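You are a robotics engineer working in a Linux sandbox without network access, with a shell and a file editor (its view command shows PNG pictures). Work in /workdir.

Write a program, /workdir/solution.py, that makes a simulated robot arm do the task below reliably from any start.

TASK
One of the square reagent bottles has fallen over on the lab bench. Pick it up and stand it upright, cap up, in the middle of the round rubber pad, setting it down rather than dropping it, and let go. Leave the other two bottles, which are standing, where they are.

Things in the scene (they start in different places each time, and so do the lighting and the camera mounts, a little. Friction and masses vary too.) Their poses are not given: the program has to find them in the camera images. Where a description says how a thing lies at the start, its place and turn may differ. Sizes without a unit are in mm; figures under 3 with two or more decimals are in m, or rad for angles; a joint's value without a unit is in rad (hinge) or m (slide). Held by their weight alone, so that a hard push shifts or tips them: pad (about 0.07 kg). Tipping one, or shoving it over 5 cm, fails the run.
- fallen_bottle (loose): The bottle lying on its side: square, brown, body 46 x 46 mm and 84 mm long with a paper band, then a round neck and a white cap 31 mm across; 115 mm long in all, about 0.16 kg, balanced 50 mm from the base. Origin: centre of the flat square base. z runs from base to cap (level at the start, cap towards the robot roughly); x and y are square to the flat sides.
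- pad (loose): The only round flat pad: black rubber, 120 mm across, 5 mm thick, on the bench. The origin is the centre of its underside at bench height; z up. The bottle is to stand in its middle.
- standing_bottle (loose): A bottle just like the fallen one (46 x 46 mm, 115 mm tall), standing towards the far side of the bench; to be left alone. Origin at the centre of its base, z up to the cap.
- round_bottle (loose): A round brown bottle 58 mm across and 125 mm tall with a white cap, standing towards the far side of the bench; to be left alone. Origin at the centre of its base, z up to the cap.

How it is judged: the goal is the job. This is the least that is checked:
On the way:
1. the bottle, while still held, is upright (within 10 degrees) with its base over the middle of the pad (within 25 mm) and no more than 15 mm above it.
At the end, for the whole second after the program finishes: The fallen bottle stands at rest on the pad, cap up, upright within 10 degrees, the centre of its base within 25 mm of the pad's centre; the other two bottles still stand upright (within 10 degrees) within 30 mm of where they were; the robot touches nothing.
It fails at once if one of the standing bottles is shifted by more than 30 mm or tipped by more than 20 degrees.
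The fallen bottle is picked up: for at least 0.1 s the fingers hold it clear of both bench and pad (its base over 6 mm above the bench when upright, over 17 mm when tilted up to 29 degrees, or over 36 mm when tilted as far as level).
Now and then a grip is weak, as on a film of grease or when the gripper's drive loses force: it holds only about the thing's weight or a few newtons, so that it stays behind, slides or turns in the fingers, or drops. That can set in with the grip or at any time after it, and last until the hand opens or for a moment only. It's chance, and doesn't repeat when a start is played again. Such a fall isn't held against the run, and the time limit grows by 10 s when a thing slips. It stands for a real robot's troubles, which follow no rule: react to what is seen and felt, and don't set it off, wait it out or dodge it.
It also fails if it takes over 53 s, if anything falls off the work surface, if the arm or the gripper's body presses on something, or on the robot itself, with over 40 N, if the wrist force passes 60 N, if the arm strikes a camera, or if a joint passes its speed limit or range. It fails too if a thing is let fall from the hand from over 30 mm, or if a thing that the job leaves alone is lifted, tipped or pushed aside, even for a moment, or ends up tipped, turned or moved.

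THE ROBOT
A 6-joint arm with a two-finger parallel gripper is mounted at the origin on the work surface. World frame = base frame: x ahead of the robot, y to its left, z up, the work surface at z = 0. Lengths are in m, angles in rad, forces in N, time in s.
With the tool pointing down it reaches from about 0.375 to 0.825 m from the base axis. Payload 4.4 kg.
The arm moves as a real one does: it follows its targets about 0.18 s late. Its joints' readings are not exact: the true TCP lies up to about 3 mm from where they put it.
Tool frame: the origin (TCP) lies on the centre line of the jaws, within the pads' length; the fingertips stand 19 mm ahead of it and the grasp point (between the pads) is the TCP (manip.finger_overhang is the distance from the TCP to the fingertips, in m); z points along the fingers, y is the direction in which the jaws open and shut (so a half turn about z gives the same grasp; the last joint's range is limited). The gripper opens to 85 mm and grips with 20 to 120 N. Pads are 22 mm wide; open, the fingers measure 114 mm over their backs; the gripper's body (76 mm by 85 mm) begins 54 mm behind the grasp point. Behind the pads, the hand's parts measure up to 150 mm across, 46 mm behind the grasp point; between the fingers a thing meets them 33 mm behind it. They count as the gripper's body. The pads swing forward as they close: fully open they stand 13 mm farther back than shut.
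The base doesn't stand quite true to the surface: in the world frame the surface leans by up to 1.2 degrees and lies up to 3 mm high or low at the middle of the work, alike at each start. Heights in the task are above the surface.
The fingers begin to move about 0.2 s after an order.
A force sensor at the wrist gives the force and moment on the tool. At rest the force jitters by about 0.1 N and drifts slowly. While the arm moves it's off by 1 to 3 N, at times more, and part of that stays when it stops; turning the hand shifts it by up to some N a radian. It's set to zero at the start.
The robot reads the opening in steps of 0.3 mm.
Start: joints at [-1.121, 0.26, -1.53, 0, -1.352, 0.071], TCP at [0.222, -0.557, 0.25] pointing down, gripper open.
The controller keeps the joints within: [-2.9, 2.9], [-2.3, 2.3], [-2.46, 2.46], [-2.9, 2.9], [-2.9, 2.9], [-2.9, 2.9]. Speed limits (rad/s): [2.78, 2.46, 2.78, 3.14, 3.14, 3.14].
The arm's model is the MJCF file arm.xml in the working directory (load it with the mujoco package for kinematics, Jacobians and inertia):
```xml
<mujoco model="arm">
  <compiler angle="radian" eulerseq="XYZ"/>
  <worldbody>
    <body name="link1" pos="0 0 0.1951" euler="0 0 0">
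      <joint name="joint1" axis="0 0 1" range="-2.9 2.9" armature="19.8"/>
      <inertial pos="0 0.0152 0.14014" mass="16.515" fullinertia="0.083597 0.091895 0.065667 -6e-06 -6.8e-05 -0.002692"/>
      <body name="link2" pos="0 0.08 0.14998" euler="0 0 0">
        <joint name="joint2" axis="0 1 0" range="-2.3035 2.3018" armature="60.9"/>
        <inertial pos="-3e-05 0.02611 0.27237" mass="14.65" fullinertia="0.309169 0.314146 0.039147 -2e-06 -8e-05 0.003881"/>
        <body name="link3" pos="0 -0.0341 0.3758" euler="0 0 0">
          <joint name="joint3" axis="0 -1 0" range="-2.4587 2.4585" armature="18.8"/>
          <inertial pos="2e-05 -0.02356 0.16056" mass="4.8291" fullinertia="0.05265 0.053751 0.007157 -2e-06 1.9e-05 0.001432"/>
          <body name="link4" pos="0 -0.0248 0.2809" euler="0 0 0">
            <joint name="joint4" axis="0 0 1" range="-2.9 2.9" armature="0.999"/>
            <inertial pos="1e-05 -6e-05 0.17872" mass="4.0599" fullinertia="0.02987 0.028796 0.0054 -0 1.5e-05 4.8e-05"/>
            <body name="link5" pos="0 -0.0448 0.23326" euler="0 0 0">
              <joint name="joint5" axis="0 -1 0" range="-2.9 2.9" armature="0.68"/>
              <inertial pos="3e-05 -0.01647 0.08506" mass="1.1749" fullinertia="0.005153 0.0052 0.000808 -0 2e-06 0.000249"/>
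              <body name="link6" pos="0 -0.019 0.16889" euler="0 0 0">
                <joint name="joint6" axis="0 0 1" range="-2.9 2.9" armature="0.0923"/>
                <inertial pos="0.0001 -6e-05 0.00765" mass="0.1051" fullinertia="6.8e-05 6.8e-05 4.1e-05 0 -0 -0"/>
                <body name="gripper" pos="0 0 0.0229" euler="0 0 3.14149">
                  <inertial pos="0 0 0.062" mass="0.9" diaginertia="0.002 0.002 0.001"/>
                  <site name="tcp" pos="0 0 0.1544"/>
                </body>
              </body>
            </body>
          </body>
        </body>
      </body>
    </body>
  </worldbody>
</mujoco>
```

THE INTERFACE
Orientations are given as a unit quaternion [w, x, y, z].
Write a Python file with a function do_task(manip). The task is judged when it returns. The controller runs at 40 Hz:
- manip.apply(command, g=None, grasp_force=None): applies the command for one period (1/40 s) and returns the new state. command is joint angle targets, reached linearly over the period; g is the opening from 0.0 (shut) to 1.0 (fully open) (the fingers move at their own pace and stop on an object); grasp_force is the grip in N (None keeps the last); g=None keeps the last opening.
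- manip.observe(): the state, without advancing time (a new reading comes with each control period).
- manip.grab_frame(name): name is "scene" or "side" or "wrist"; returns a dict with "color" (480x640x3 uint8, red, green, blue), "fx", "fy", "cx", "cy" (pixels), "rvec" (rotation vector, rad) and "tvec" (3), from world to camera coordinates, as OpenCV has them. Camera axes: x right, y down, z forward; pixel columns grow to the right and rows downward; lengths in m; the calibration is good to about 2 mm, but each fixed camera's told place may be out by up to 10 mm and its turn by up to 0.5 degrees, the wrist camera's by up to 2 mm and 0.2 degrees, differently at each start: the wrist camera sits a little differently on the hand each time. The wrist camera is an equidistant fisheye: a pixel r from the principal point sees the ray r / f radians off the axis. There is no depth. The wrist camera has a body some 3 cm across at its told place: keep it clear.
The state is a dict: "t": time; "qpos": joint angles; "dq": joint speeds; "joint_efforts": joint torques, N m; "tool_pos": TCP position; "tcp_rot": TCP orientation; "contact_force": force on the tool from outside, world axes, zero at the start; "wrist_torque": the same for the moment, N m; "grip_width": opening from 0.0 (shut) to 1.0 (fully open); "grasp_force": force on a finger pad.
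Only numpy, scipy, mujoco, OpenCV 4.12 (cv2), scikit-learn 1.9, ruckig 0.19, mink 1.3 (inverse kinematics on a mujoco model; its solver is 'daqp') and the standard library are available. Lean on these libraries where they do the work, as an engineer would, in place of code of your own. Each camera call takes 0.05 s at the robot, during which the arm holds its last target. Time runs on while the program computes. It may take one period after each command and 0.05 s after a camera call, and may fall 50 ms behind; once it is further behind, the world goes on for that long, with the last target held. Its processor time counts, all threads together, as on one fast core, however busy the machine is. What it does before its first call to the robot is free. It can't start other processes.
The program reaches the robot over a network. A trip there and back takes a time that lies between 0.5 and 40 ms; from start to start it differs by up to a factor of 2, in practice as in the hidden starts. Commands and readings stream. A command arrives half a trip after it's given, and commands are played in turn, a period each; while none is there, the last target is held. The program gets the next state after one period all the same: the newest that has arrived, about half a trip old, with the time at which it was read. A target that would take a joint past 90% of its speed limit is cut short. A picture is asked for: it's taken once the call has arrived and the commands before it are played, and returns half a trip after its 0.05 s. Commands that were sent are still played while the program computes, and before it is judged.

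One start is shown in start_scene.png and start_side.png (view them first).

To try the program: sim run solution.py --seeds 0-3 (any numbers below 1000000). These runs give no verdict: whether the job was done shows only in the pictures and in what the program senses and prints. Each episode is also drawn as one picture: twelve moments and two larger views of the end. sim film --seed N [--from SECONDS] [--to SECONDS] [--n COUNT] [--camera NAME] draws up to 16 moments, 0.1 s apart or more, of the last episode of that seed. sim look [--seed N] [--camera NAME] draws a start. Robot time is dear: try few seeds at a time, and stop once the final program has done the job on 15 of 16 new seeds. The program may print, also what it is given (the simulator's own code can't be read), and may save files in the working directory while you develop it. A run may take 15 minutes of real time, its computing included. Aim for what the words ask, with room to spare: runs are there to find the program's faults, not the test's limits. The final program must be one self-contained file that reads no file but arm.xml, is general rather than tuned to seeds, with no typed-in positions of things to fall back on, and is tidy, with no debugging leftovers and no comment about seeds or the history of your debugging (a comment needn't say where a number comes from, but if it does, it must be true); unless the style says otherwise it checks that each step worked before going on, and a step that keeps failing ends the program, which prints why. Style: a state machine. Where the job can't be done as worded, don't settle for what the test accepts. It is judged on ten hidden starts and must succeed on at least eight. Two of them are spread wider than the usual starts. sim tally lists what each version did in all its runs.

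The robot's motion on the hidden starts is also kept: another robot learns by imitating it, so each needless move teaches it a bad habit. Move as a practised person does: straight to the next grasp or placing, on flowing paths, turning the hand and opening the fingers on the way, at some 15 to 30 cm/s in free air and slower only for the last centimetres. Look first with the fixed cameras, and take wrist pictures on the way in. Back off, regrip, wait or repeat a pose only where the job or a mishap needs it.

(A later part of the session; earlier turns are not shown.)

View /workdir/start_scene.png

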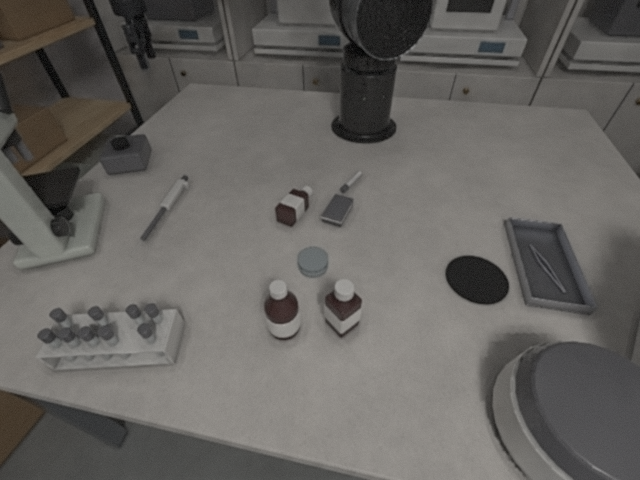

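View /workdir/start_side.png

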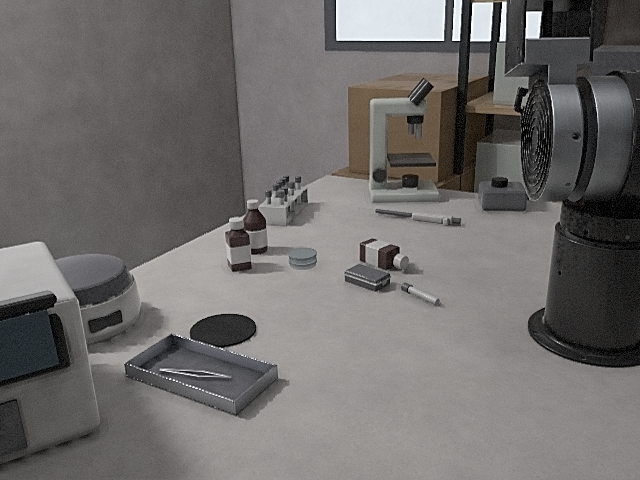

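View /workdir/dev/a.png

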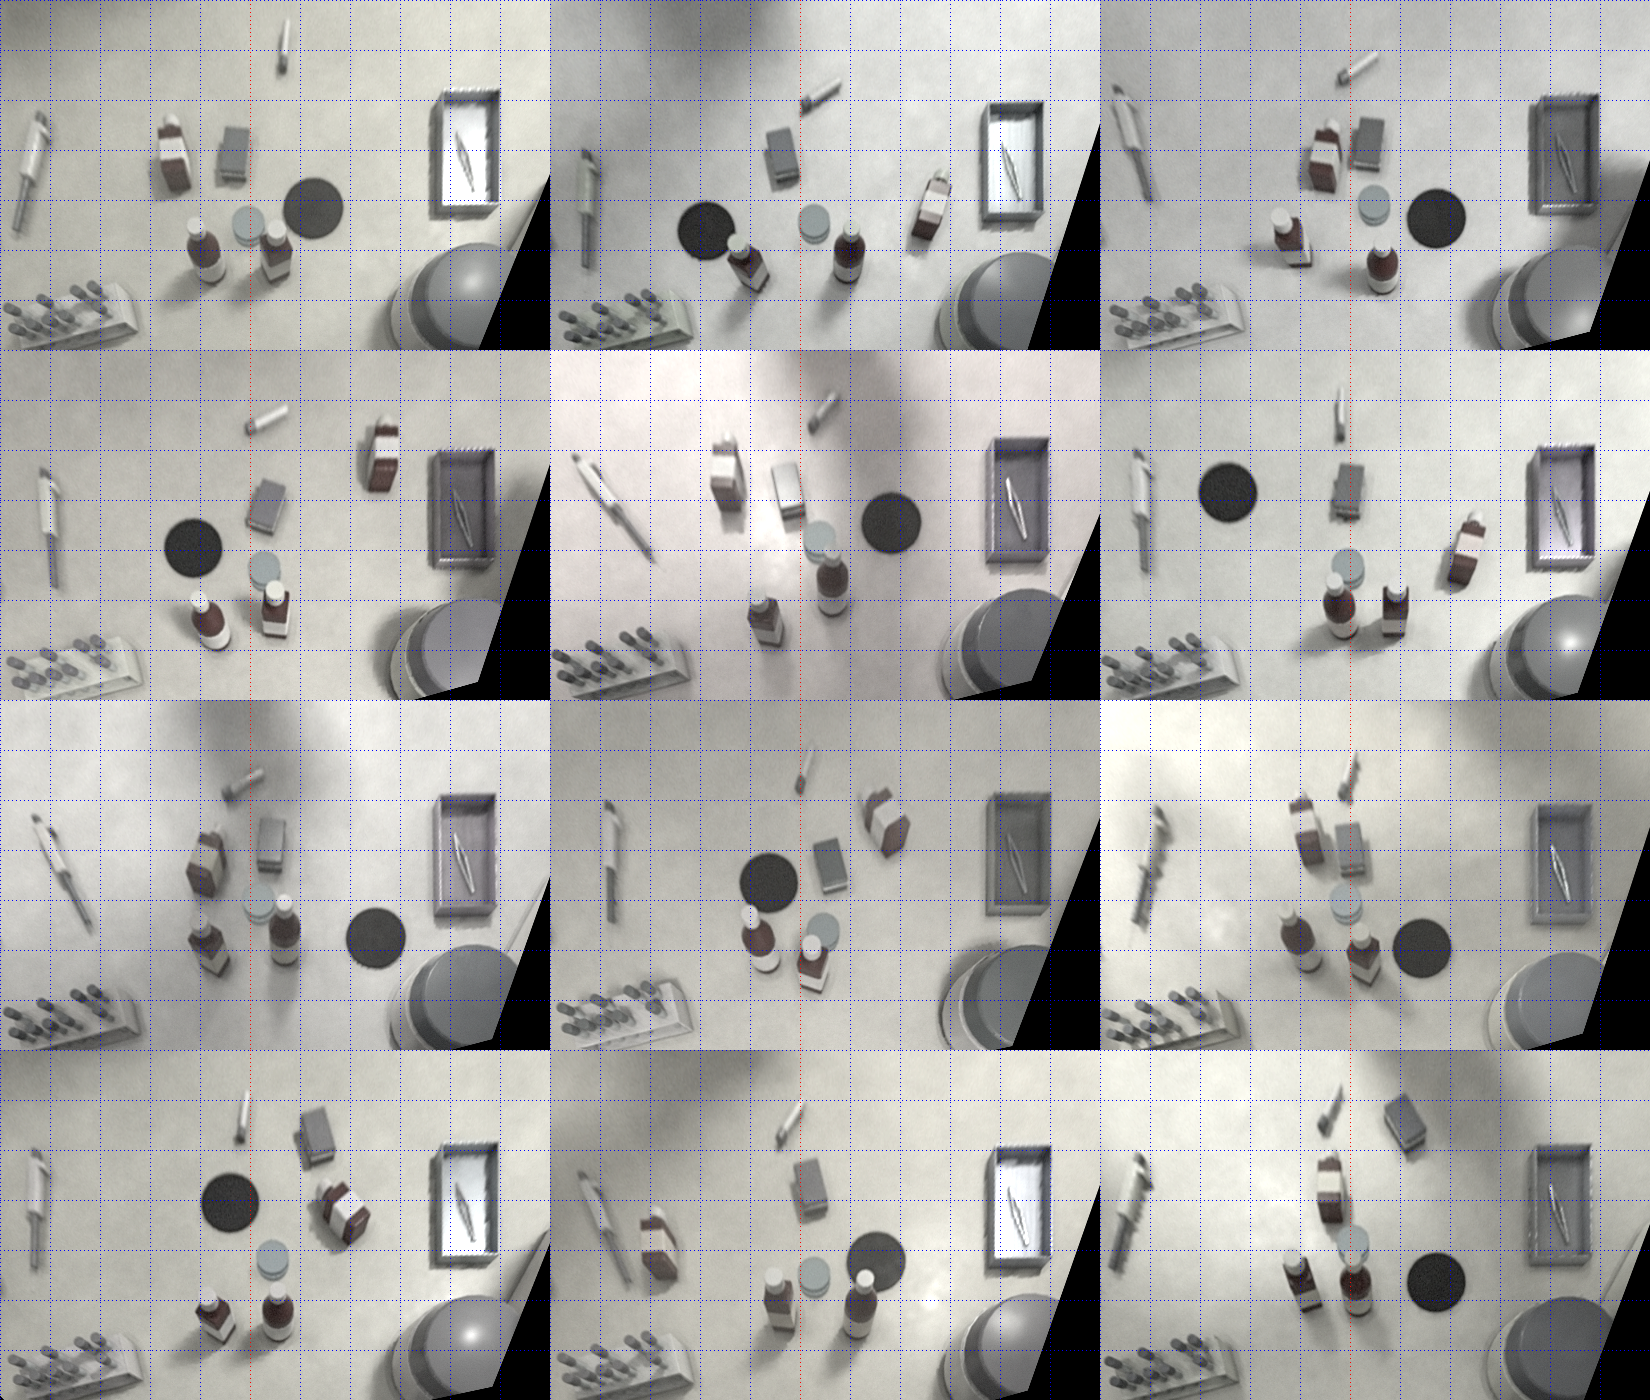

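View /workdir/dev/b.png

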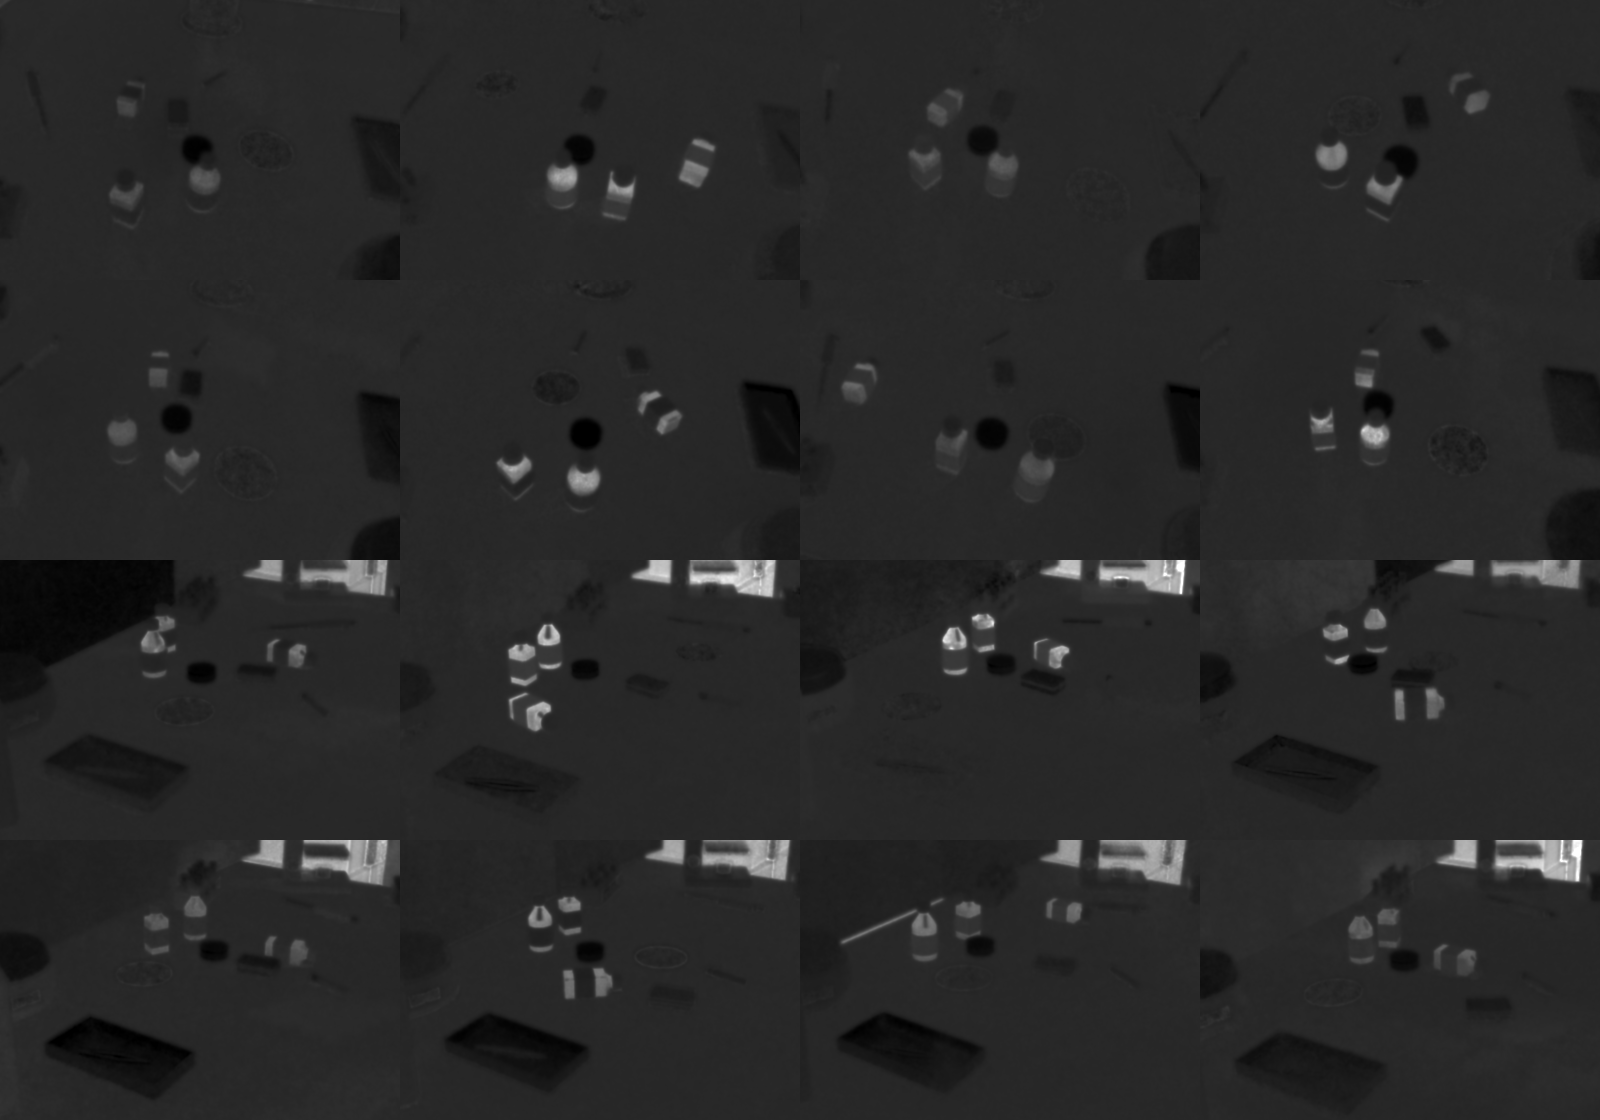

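```bash
cd /workdir; cat > dev/kin.py <<'E'
import numpy as np, mujoco, mink, time, pickle, cv2
from scipy.spatial.transform import Rotation as Ro
m=mujoco.MjModel.from_xml_path('arm.xml'); c=mink.Configuration(m)
task=mink.FrameTask('tcp','site',1.,0.3,lm_damping=0.05); lim=[mink.ConfigurationLimit(m,min_distance_from_limits=0.04)]
def ik(p,R,q):
    c.update(np.array(q,float)); task.set_target(mink.SE3.from_rotation_and_translation(mink.SO3.from_matrix(R),p))
    for i in range(40):
        v=mink.solve_ik(c,[task],1.,'daqp',1e-6,limits=lim); c.integrate_inplace(v,1.)
        if np.linalg.norm(task.compute_error(c))<1e-3: return c.q.copy()
q0=np.array([-1.121,.26,-1.53,0,-1.352,.071])
def tool(head,tilt,flip):
    R=Ro.from_euler('ZY',[head,-tilt]).as_matrix()@np.diag([1,-1,-1.])
    return R@np.diag([-1,-1,1.]) if flip else R
np.set_printoptions(precision=2,suppress=True,linewidth=150)
f=pickle.load(open('data/s0.pkl','rb'));s=f['state'];w=f['wrist']
Rt=Ro.from_quat(s['tcp_rot'],scalar_first=True).as_matrix();Rc=cv2.Rodrigues(np.array(w['rvec']))[0]
print(Rt.T@(-Rc.T@w['tvec']-s['tool_pos'])*1000,Rt.T@Rc.T)
t=time.time();n=0
for p,h in (((.42,.17),.5),((.44,-.15),0),((.47,-.08),.1),((.5,-.1),-.3),((.5,.2),-.3),((.6,.27),-.3),((.6,-.05),0)):
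  print('bottle',p,h)
  for th in (10,15,20,25,30,35,45):
    a=np.arctan2(p[1],p[0]);n+=1
    print('  ',th,ik(np.array([*p,.03]),tool(h,np.radians(th),0),[a,.2,-2.1,0,-.6,0]))
print((time.time()-t)/n)
for p in ((.48,-.25),(.55,-.05),(.62,.13),(.7,.15)):
  print('pad',p);a=np.arctan2(p[1],p[0])
  for h in range(0,181,20):
    print('  ',h,[ik(np.array([*p,.065]),tool(a+np.radians(h),np.radians(th),1),[a-.4*np.sin(np.radians(h)),.6,-1.9,-1.4,-1.2,-1.]) for th in (70,55)])
E
python dev/kin.py
```

```text
[  66.61    6.99 -123.2 ] [[ 0.   -0.96 -0.26]
 [ 1.    0.    0.  ]
 [-0.   -0.26  0.96]]
bottle (0.42, 0.17) 0.5
   10 [ 0.48  0.04 -2.28  0.01 -0.65 -0.03]
   15 [ 0.47 -0.02 -2.36  0.01 -0.54 -0.04]
   20 None
   25 None
   30 None
   35 None
   45 None
bottle (0.44, -0.15) 0
   10 [-0.27  0.08 -2.23  0.08 -0.67 -0.33]
   15 [-0.29  0.02 -2.3   0.14 -0.58 -0.4 ]
   20 [-0.32 -0.03 -2.36  0.23 -0.49 -0.51]
   25 [-0.36 -0.06 -2.41  0.38 -0.41 -0.67]
   30 None
   35 None
   45 None
bottle (0.47, -0.08) 0.1
   10 [-0.1   0.1  -2.2   0.06 -0.66 -0.25]
   15 [-0.12  0.05 -2.28  0.11 -0.57 -0.3 ]
   20 [-0.14 -0.   -2.34  0.18 -0.47 -0.39]
   25 [-0.17 -0.04 -2.39  0.3  -0.38 -0.53]
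   30 None
   35 None
   45 None
bottle (0.5, -0.1) -0.3
   10 [-0.09  0.18 -2.13 -0.06 -0.66  0.25]
   15 [-0.07  0.12 -2.22 -0.11 -0.55  0.31]
   20 [-0.06  0.07 -2.31 -0.2  -0.43  0.41]
   25 [-0.05  0.03 -2.4  -0.36 -0.3   0.57]
   30 None
   35 None
   45 None
bottle (0.5, 0.2) -0.3
   10 [ 0.54  0.27 -2.03 -0.2  -0.73  0.98]
   15 [ 0.58  0.24 -2.11 -0.34 -0.65  1.14]
   20 [ 0.62  0.21 -2.18 -0.51 -0.59  1.33]
   25 [ 0.66  0.2  -2.25 -0.73 -0.55  1.56]
   30 [ 0.68  0.19 -2.32 -0.97 -0.53  1.81]
   35 [ 0.7   0.2  -2.37 -1.21 -0.54  2.06]
   45 None
bottle (0.6, 0.27) -0.3
   10 [ 0.56  0.54 -1.67 -0.18 -0.83  0.97]
   15 [ 0.59  0.5  -1.75 -0.3  -0.74  1.1 ]
   20 [ 0.62  0.48 -1.83 -0.45 -0.67  1.26]
   25 [ 0.65  0.46 -1.9  -0.64 -0.62  1.45]
   30 [ 0.68  0.45 -1.97 -0.85 -0.58  1.67]
   35 [ 0.69  0.45 -2.02 -1.08 -0.58  1.9 ]
   45 [ 0.72  0.48 -2.1  -1.47 -0.65  2.3 ]
bottle (0.6, -0.05) 0
   10 [-0.01  0.38 -1.87  0.   -0.72 -0.02]
   15 [-0.01  0.33 -1.95  0.01 -0.6  -0.02]
   20 [-0.02  0.29 -2.03  0.01 -0.47 -0.02]
   25 [-0.02  0.25 -2.11  0.02 -0.35 -0.03]
   30 [-0.02  0.22 -2.18  0.04 -0.22 -0.05]
   35 [-0.02  0.21 -2.23  0.13 -0.09 -0.14]
   45 [-0.02  0.23 -2.37 -0.07  0.24  0.05]
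0.006555722684276347
pad (0.48, -0.25)
   0 [None, None]
   20 [None, None]
   40 [None, None]
   60 [array([-1.21,  0.66, -2.12, -1.88,  1.32, -2.77]), array([-1.13,  0.45, -2.18, -2.  ,  1.11, -2.57])]
   80 [array([-1.05,  0.82, -1.58,  1.05, -1.56,  0.67]), array([-1.11,  0.62, -1.89, -2.28,  1.32, -2.56])]
   100 [array([-0.94,  0.99, -1.27,  0.88, -1.78,  0.68]), array([-0.88,  0.8 , -1.42,  0.76, -1.58,  0.73])]
   120 [array([-0.83,  1.17, -0.97,  0.73, -2.01,  0.65]), array([-0.78,  0.95, -1.17,  0.6 , -1.79,  0.63])]
   140 [array([-0.7 ,  1.34, -0.67,  0.58, -2.23,  0.56]), array([-0.67,  1.09, -0.95,  0.45, -1.96,  0.49])]
   160 [array([-0.57,  1.49, -0.41,  0.38, -2.41,  0.38]), array([-0.55,  1.19, -0.8 ,  0.26, -2.08,  0.29])]
   180 [array([-0.43,  1.58, -0.29,  0.08, -2.49,  0.08]), array([-0.43,  1.23, -0.76,  0.05, -2.12,  0.06])]
pad (0.55, -0.05)
   0 [None, None]
   20 [None, None]
   40 [None, array([-0.65,  0.29, -2.42, -1.58,  0.89, -2.61])]
   60 [array([-0.8 ,  0.67, -2.09, -1.87,  1.31, -2.76]), array([-0.73,  0.47, -2.15, -1.99,  1.1 , -2.55])]
   80 [array([-0.65,  0.84, -1.55,  1.06, -1.56,  0.69]), array([-0.71,  0.64, -1.86, -2.27,  1.32, -2.55])]
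   100 [array([-0.55,  1.01, -1.24,  0.89, -1.79,  0.7 ]), array([-0.49,  0.82, -1.39,  0.76, -1.59,  0.75])]
   120 [array([-0.43,  1.19, -0.92,  0.74, -2.02,  0.67]), array([-0.39,  0.97, -1.13,  0.61, -1.8 ,  0.65])]
   140 [array([-0.31,  1.38, -0.6 ,  0.6 , -2.26,  0.58]), array([-0.28,  1.12, -0.9 ,  0.45, -1.98,  0.5 ])]
   160 [array([-0.18,  1.57, -0.27,  0.4 , -2.47,  0.41]), array([-0.16,  1.22, -0.73,  0.27, -2.11,  0.3 ])]
   180 [None, array([-0.04,  1.27, -0.68,  0.05, -2.15,  0.06])]
pad (0.62, 0.13)
   0 [None, None]
   20 [None, array([ 0.  ,  0.3 , -2.39, -0.85,  0.61, -2.73])]
   40 [array([-0.31,  0.61, -2.21, -1.34,  1.13, -2.81]), array([-0.25,  0.43, -2.22, -1.54,  0.85, -2.53])]
   60 [array([-0.4 ,  0.77, -1.91, -1.8 ,  1.3 , -2.66]), array([-0.34,  0.6 , -1.95, -1.96,  1.09, -2.46])]
   80 [array([-0.29,  0.96, -1.33,  1.1 , -1.57,  0.8 ]), array([-0.33,  0.78, -1.63, -2.24,  1.34, -2.45])]
   100 [array([-0.21,  1.17, -0.94,  0.95, -1.85,  0.84]), array([-0.15,  0.98, -1.11,  0.79, -1.65,  0.85])]
   120 [array([-0.11,  1.44, -0.46,  0.85, -2.16,  0.86]), array([-0.06,  1.18, -0.76,  0.66, -1.91,  0.77])]
   140 [None, array([ 0.03,  1.42, -0.35,  0.53, -2.18,  0.65])]
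   160 [None, None]
   180 [None, None]
pad (0.7, 0.15)
   0 [None, None]
   20 [None, array([ 0.04,  0.44, -2.18, -0.89,  0.55, -2.65])]
   40 [array([-0.22,  0.72, -2.01, -1.31,  1.07, -2.71]), array([-0.18,  0.56, -2.01, -1.55,  0.81, -2.43])]
   60 [array([-0.31,  0.88, -1.69, -1.77,  1.28, -2.55]), array([-0.27,  0.73, -1.72, -1.96,  1.08, -2.34])]
   80 [array([-0.23,  1.1 , -1.05,  1.13, -1.59,  0.94]), array([-0.27,  0.94, -1.36, -2.22,  1.37, -2.33])]
   100 [array([-0.17,  1.4 , -0.51,  1.02, -1.93,  1.03]), array([-0.11,  1.19, -0.74,  0.82, -1.74,  0.99])]
   120 [None, None]
   140 [None, None]
   160 [None, None]
   180 [None, None]
```

```bash
cd /workdir; cat > dev/hover.py <<'E'
import numpy as np, mujoco, mink, pickle
from scipy.spatial.transform import Rotation as Ro
m=mujoco.MjModel.from_xml_path('arm.xml'); c=mink.Configuration(m)
task=mink.FrameTask('tcp','site',1.,0.3,lm_damping=0.05); lim=[mink.ConfigurationLimit(m,min_distance_from_limits=0.04)]
def ik(p,R,q):
    c.update(np.array(q,float)); task.set_target(mink.SE3.from_rotation_and_translation(mink.SO3.from_matrix(R),np.array(p)))
    for i in range(60):
        v=mink.solve_ik(c,[task],1.,'daqp',1e-6,limits=lim); c.integrate_inplace(v,1.)
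        if np.linalg.norm(task.compute_error(c))<1e-4: return c.q.copy()
def tool(head,tilt): return Ro.from_euler('ZY',[head,-tilt]).as_matrix()@np.diag([1,-1,-1.])
Q=[ik([.52,-.15,z],tool(.2,.42),[-.3,.2,-2.1,0,-.6,0]) for z in (.16,.075)]
def do_task(manip):
    log=[];pics=[];q=manip.observe()['qpos']
    def go(q1,n,shots=(),g=None):
        nonlocal q
        for i in range(1,n+1):
            u=i/n;cmd=q+(q1-q)*(10*u**3-15*u**4+6*u**5)
            s=manip.apply(cmd,g);log.append((cmd,s))
            if i in shots: pics.append((manip.grab_frame('wrist'),s,manip.observe()))
        q=q1
    go(Q[0],110,(50,70,90),0.78);go(Q[0],16,(16,))
    go(Q[1],36,(18,));go(Q[1],16,(16,))
    fx=[manip.grab_frame(n) for n in ('scene','side')]
    go(Q[1]+[0,-.005,0,0,0,0],1);go(q,24)
    pickle.dump((log,pics,fx),open('data/hover.pkl','wb'))
E
sim run dev/hover.py --seeds 0; python -c "
import pickle,cv2,numpy as np
np.set_printoptions(precision=4,suppress=True,linewidth=160)
log,pics,fx=pickle.load(open('data/hover.pkl','rb'))
im=[p[0]['color'][...,::-1] for p in pics]
cv2.imwrite('dev/a.png',np.vstack([np.hstack(im[:3]),np.hstack(im[3:6])]))
cv2.imwrite('dev/b.png',np.hstack([cv2.resize(fx[0]['color'][30:280,150:450,::-1],None,fx=2.5,fy=2.5),cv2.resize(fx[1]['color'][50:300,220:520,::-1],None,fx=2.5,fy=2.5)]))
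for c,s in log[-27:]: print(round(s['t'],3),round(c[1],5),round(s['qpos'][1],5),s['contact_force'])
for c,s in log[:60:2]: print(round(s['t'],3),round(c[0],4),round(s['qpos'][0],4),s['contact_force'],round(s['grip_width'],3))
for p in pics: print(p[1]['t'],p[2]['t'],list(p[0]))
"
```

View /workdir/dev/a.png

View /workdir/dev/b.png

```text
seed 0: ran (7.15 s)
  peaks (forces smoothed over 0.04 s; joint_speed as a share of its limit): {'wrist_N': 1.66, 'joint_speed': 0.19}
seed 0 drawn, picture: /workdir/pics/film_19_0.png
1 run
4.883 0.06284 0.06544 [-9.2114 -5.3077 -2.9727]
4.908 0.06284 0.06544 [-8.8794 -5.3663 -3.1515]
5.208 0.05784 0.06393 [-9.1591 -5.5143 -3.1651]
5.233 0.05784 0.06362 [-9.0746 -5.5445 -2.8885]
5.258 0.05784 0.06333 [-9.1074 -5.5108 -2.9464]
5.283 0.05784 0.06306 [-8.9716 -5.4371 -3.2319]
5.308 0.05784 0.06276 [-9.1244 -5.464  -3.4307]
5.333 0.05784 0.06236 [-9.1851 -5.4099 -3.2092]
5.358 0.05784 0.06182 [-9.2227 -5.2252 -2.8884]
5.383 0.05784 0.06119 [-9.0139 -5.1643 -3.0392]
5.408 0.05784 0.06051 [-9.2749 -5.0698 -3.2591]
5.433 0.05784 0.05978 [-9.1393 -5.2906 -3.2442]
5.458 0.05784 0.05909 [-9.3118 -5.6689 -3.0586]
5.483 0.05784 0.05845 [-9.109  -5.4406 -3.0742]
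5.508 0.05784 0.05788 [-9.1501 -5.5225 -2.9706]
5.533 0.05784 0.05742 [-8.9979 -5.5216 -3.2383]
5.558 0.05784 0.05707 [-8.9304 -5.4089 -2.9588]
5.583 0.05784 0.05684 [-9.08   -5.4149 -3.0683]
5.608 0.05784 0.05672 [-8.9861 -5.2529 -2.998 ]
5.633 0.05784 0.0567 [-9.1644 -5.3857 -3.0679]
5.658 0.05784 0.05671 [-8.911  -5.3329 -3.3073]
5.683 0.05784 0.05672 [-9.0053 -5.3669 -2.969 ]
5.708 0.05784 0.05671 [-9.0366 -5.406  -3.1461]
5.733 0.05784 0.05671 [-9.0773 -5.385  -2.8619]
5.758 0.05784 0.0567 [-8.999  -5.3894 -3.3669]
5.783 0.05784 0.05671 [-9.1215 -5.4346 -3.2706]
5.808 0.05784 0.05671 [-9.0313 -5.0435 -3.3209]
0.008 -1.1208 -1.1208 [-0.2454 -0.0207  0.0378] 1.001
0.058 -1.1206 -1.1208 [0.0561 0.0453 0.0419] 1.001
0.108 -1.1201 -1.1208 [-0.0766  0.1491  0.0167] 1.001
0.158 -1.119 -1.1208 [-0.1358  0.1041 -0.1661] 1.001
0.208 -1.117 -1.1208 [-0.0053  0.0141  0.0546] 1.001
0.258 -1.1141 -1.1208 [-0.0797  0.164  -0.1261] 0.96
0.308 -1.1101 -1.1208 [ 0.0913 -0.0891 -0.0884] 0.883
0.358 -1.1049 -1.1207 [-0.3256 -0.2344  0.1072] 0.802
0.408 -1.0983 -1.1195 [-0.6976 -0.3627  0.3308] 0.782
0.458 -1.0903 -1.1168 [-0.5198 -0.3046  0.25  ] 0.782
0.508 -1.0809 -1.1127 [-0.9101 -0.2164 -0.0454] 0.782
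0.558 -1.0701 -1.107 [-1.0728  0.1701 -0.3245] 0.782
0.608 -1.0577 -1.1 [-1.1123  0.0027  0.1279] 0.782
0.658 -1.0439 -1.0916 [-1.2667  0.1131 -0.059 ] 0.782
0.708 -1.0286 -1.0819 [-1.8897 -0.4115  0.0865] 0.782
0.758 -1.0119 -1.0709 [-2.4103 -0.7346  0.5214] 0.782
0.808 -0.9938 -1.0584 [-2.1311 -0.4348 -0.0904] 0.782
0.858 -0.9744 -1.0446 [-1.3487 -1.1795 -0.0212] 0.782
0.908 -0.9538 -1.0295 [-1.9664 -0.6015 -0.6381] 0.782
0.958 -0.9321 -1.013 [-2.8767 -0.6559 -0.1012] 0.782
1.008 -0.9094 -0.9953 [-1.9443  0.0834 -0.5335] 0.782
1.058 -0.8857 -0.9763 [-2.8925  0.3117 -0.2811] 0.782
1.108 -0.8612 -0.9561 [-2.7757  0.0731 -0.41  ] 0.782
1.158 -0.8361 -0.9347 [-2.9719 -0.2586 -0.453 ] 0.782
1.208 -0.8104 -0.9124 [-2.9089  0.4238 -0.7942] 0.782
1.358 -0.7843 -0.8405 [-3.6552  1.3451 -1.7586] 0.782
1.408 -0.7579 -0.8196 [-3.5694  1.5378 -1.6513] 0.782
1.458 -0.7314 -0.8051 [-5.0499  0.1507 -1.7265] 0.782
1.508 -0.7048 -0.7933 [-5.3966 -0.8583 -0.9459] 0.782
1.558 -0.6785 -0.7789 [-6.596  -1.6505 -0.4201] 0.782
1.2333 1.3333 ['color', 'fx', 'fy', 'cx', 'cy', 'rvec', 'tvec']
1.8333 1.9333 ['color', 'fx', 'fy', 'cx', 'cy', 'rvec', 'tvec']
2.4333 2.525 ['color', 'fx', 'fy', 'cx', 'cy', 'rvec', 'tvec']
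3.425 3.5167 ['color', 'fx', 'fy', 'cx', 'cy', 'rvec', 'tvec']
3.9667 4.0583 ['color', 'fx', 'fy', 'cx', 'cy', 'rvec', 'tvec']
4.9083 5.0083 ['color', 'fx', 'fy', 'cx', 'cy', 'rvec', 'tvec']
```

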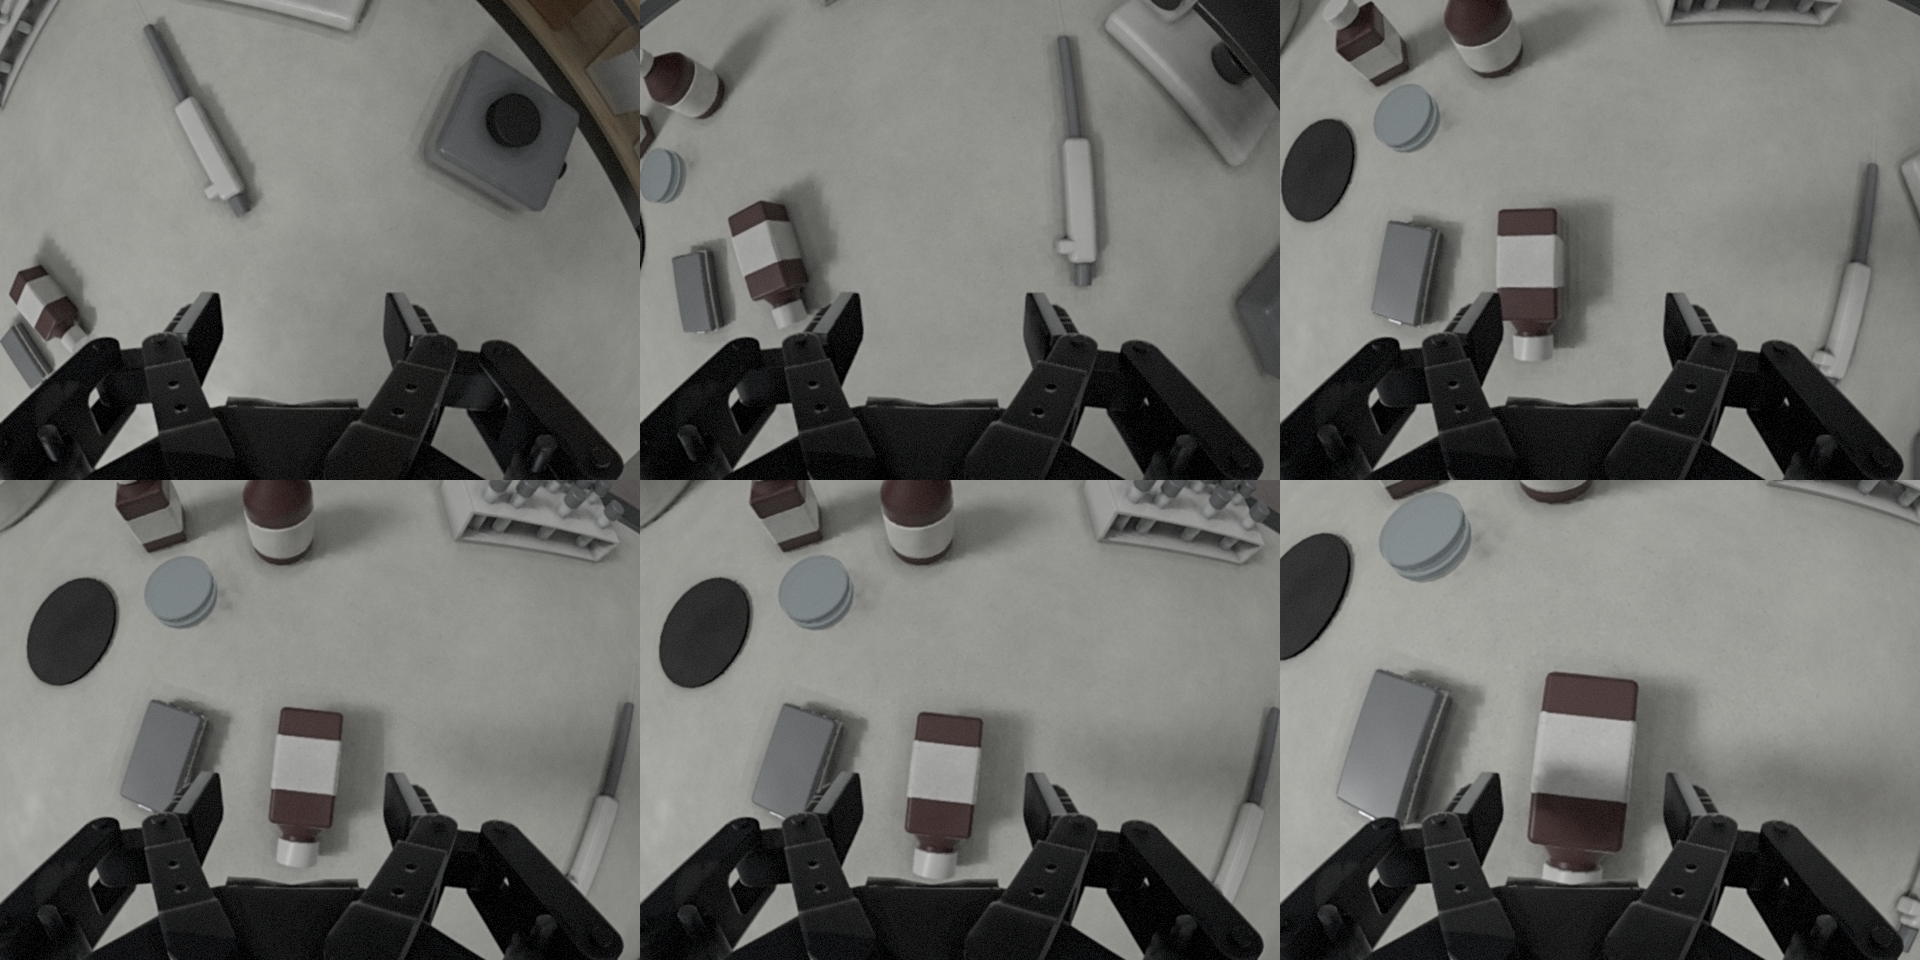

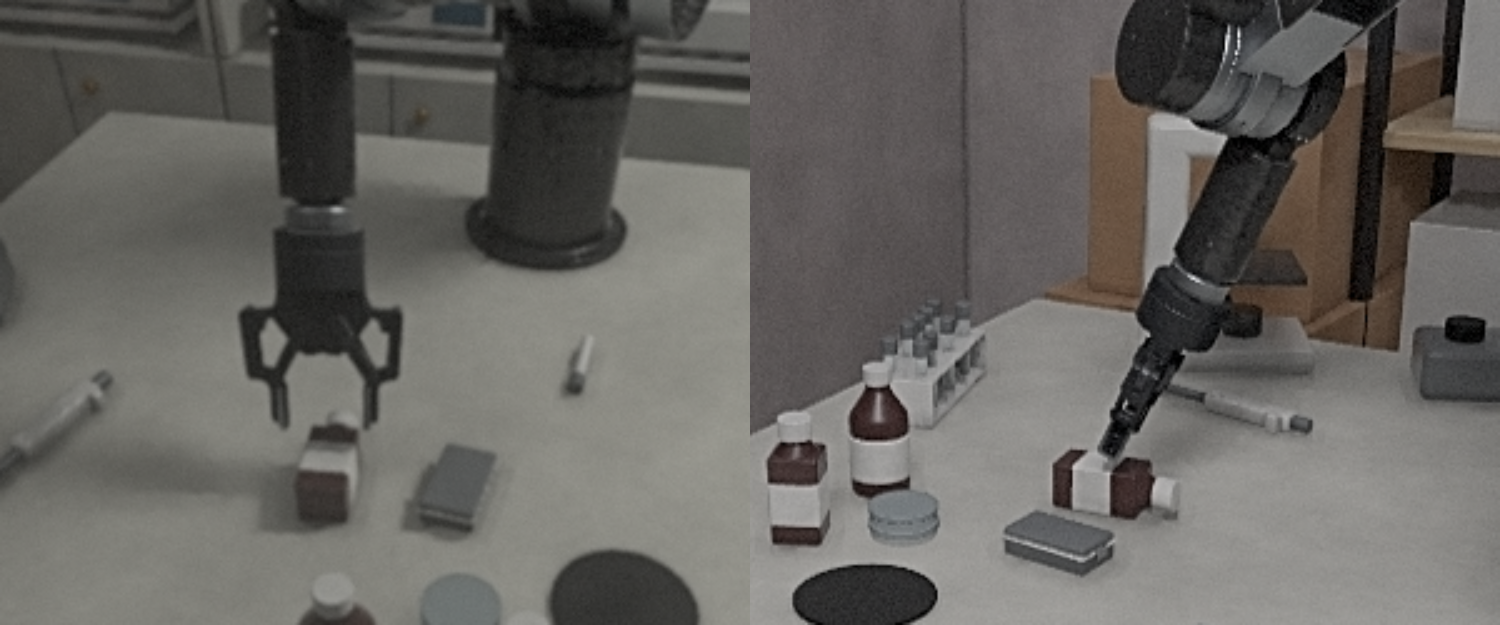

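```bash
cd /workdir; python -c "
import pickle,cv2,numpy as np
np.set_printoptions(precision=1,suppress=True,linewidth=160)
log,pics,fx=pickle.load(open('data/hover.pkl','rb'))
for c,s in log[100:200:3]: print(round(s['t'],3),(s['qpos']-c)*1000,s['tool_pos']*1000,s['contact_force'])
from scipy.spatial.transform import Rotation as Ro
for w,s0,s1 in pics:
  Rc=cv2.Rodrigues(np.array(w['rvec']))[0];C=-Rc.T@w['tvec']
  print([Ro.from_quat(s['tcp_rot'],scalar_first=True).as_matrix().T@(C-s['tool_pos'])*1000 for s in (s0,s1)])
def rect(f,z,res=0.0002):
    a=np.array([np.cos(.2),np.sin(.2),0]);b=np.array([-a[1],a[0],0])
    U,V=np.meshgrid(np.arange(-.09,.07,res),np.arange(-.05,.05,res))
    P=(np.array([.52,-.15,z])+U[...,None]*a+V[...,None]*b)@cv2.Rodrigues(np.array(f['rvec'],float))[0].T+f['tvec']
    r=np.hypot(P[...,0],P[...,1]);k=np.arctan2(r,P[...,2])/r
    im=cv2.remap(f['color'][...,::-1].copy(),(P[...,0]*k*f['fx']+f['cx']).astype('f4'),(P[...,1]*k*f['fy']+f['cy']).astype('f4'),cv2.INTER_CUBIC)
    im=cv2.convertScaleAbs(im,alpha=1.4);im[::50,::5]=(0,255,0);im[::5,::50]=(0,255,0);return im
cv2.imwrite('dev/a.png',np.vstack([np.hstack([rect(pics[k][0],z) for k in (3,5)]) for z in (.046,.023)]))
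"
```

View /workdir/dev/a.png

```text
2.8 [-21.7   9.7  17.2  -8.  -14.8  20.4] [ 518.8 -165.4  163.4] [-8.4 -5.3 -3.2]
2.875 [-15.7   8.6  12.5  -5.6 -10.6  14.6] [ 519.1 -160.2  161.5] [-8.8 -5.4 -3.2]
2.95 [-9.5  6.1  6.9 -3.5 -6.6  9.1] [ 519.  -155.6  159.9] [-8.9 -5.  -3. ]
3.025 [-4.6  3.3  2.7 -1.8 -3.5  4.9] [ 519.  -152.5  159.4] [-9.1 -5.4 -2.9]
3.1 [-1.9  1.   0.8 -0.8 -1.6  2.3] [ 519.5 -151.   159.7] [-8.8 -5.  -3.1]
3.175 [-0.9 -0.2  0.5 -0.4 -0.7  1. ] [ 520.  -150.5  160.3] [-9.1 -5.5 -3.2]
3.25 [-0.7 -0.4  0.5 -0.2 -0.3  0.4] [ 520.2 -150.5  160.5] [-9.  -5.6 -3. ]
3.325 [-0.7 -0.4  0.5 -0.1 -0.1  0.1] [ 520.2 -150.5  160.5] [-9.  -5.6 -3.1]
3.4 [-0.7 -0.4  0.5 -0.  -0.   0. ] [ 520.2 -150.5  160.5] [-9.1 -5.5 -3. ]
3.567 [-0.7 -0.6  0.5 -0.1 -0.3  0.2] [ 520.3 -150.5  160.5] [-9.1 -5.5 -3. ]
3.642 [-0.6 -3.7  1.3 -1.8 -3.9  2.3] [ 520.3 -150.5  160.5] [-9.1 -5.6 -3.1]
3.717 [ -0.3 -12.1   3.4  -6.1 -13.7   8. ] [ 520.3 -150.4  160.5] [-9.2 -5.6 -3.2]
3.792 [  0.6 -26.6   6.6 -12.8 -27.8  16.7] [ 521.  -150.4  160.6] [-9.  -5.7 -2.9]
3.867 [  1.4 -45.2   9.9 -20.3 -44.   26.5] [ 522.2 -150.3  159.9] [-9.1 -5.5 -2.8]
3.942 [  2.1 -61.7  12.9 -27.  -58.6  35.3] [ 523.5 -150.4  156.2] [-9.3 -5.1 -2.8]
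4.108 [  2.7 -42.8   9.  -19.3 -42.1  25.6] [ 524.  -149.2  132.4] [-8.2 -5.7 -2.6]
4.183 [  3.4 -41.8  10.  -24.6 -54.3  33. ] [ 520.9 -147.8  118.8] [-9.3 -6.1 -3.8]
4.258 [  3.9 -42.6  11.3 -27.2 -59.2  35.5] [ 520.3 -147.4  109.4] [-9.1 -5.8 -2.9]
4.333 [  4.2 -40.6  11.2 -24.1 -52.5  31.7] [ 521.7 -147.7  102. ] [-9.3 -5.4 -2.7]
4.408 [  4.4 -32.5   8.7 -18.  -39.2  23.8] [ 522.2 -147.9   94.2] [-9.2 -4.9 -2.6]
4.483 [  4.1 -19.7   4.9 -10.9 -24.   14.7] [ 521.3 -147.8   85.8] [-9.1 -5.  -3.3]
4.558 [  2.9  -7.4   1.6  -5.4 -12.1   7.5] [ 519.7 -148.    78.6] [-8.8 -4.8 -3.8]
4.633 [ 1.7  0.3 -0.  -2.4 -5.5  3.4] [ 518.5 -148.4   74.2] [-9.1 -5.1 -3.5]
4.708 [ 0.9  2.6 -0.3 -1.  -2.3  1.5] [ 518.6 -148.9   73.2] [-9.2 -5.5 -3. ]
4.783 [ 0.4  2.6 -0.3 -0.4 -0.9  0.6] [ 519.  -149.4   73.4] [-9.2 -5.4 -3.1]
4.858 [ 0.3  2.6 -0.3 -0.1 -0.3  0.2] [ 519.1 -149.5   73.4] [-9.2 -5.4 -3.1]
5.208 [ 0.   6.1 -0.3  0.   0.  -0. ] [ 519.6 -149.8   74.3] [-9.2 -5.5 -3.2]
5.283 [ 0.   5.2 -0.3  0.   0.  -0. ] [ 519.8 -149.9   74.7] [-9.  -5.4 -3.2]
5.358 [ 0.   4.  -0.3  0.   0.  -0. ] [ 520.1 -150.    75.4] [-9.2 -5.2 -2.9]
5.433 [ 0.   1.9 -0.3  0.   0.  -0. ] [ 520.6 -150.2   76.5] [-9.1 -5.3 -3.2]
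5.508 [ 0.   0.  -0.3  0.   0.  -0. ] [ 521.1 -150.4   77.5] [-9.2 -5.5 -3. ]
5.583 [-0.  -1.  -0.3  0.   0.  -0. ] [ 521.3 -150.5   78.1] [-9.1 -5.4 -3.1]
5.658 [ 0.  -1.1 -0.3  0.   0.  -0. ] [ 521.4 -150.5   78.2] [-8.9 -5.3 -3.3]
5.733 [ 0.  -1.1 -0.3  0.   0.  -0. ] [ 521.4 -150.5   78.2] [-9.1 -5.4 -2.9]
[array([  66.1,   -8.2, -120.4]), array([  66.3,   28.7, -127.5])]
[array([  67.3,   -8.3, -120.2]), array([  64.5,   27.5, -127.4])]
[array([  67.5,   -1.4, -121.6]), array([  65.3,   16.1, -124.9])]
[array([  66.6,    7. , -123.2]), array([  66.6,    7. , -123.2])]
[array([  65. ,    6.9, -118.7]), array([  69.4,    7.2, -130.4])]
[array([  66.6,    7. , -123.2]), array([  66.6,    7. , -123.2])]
```

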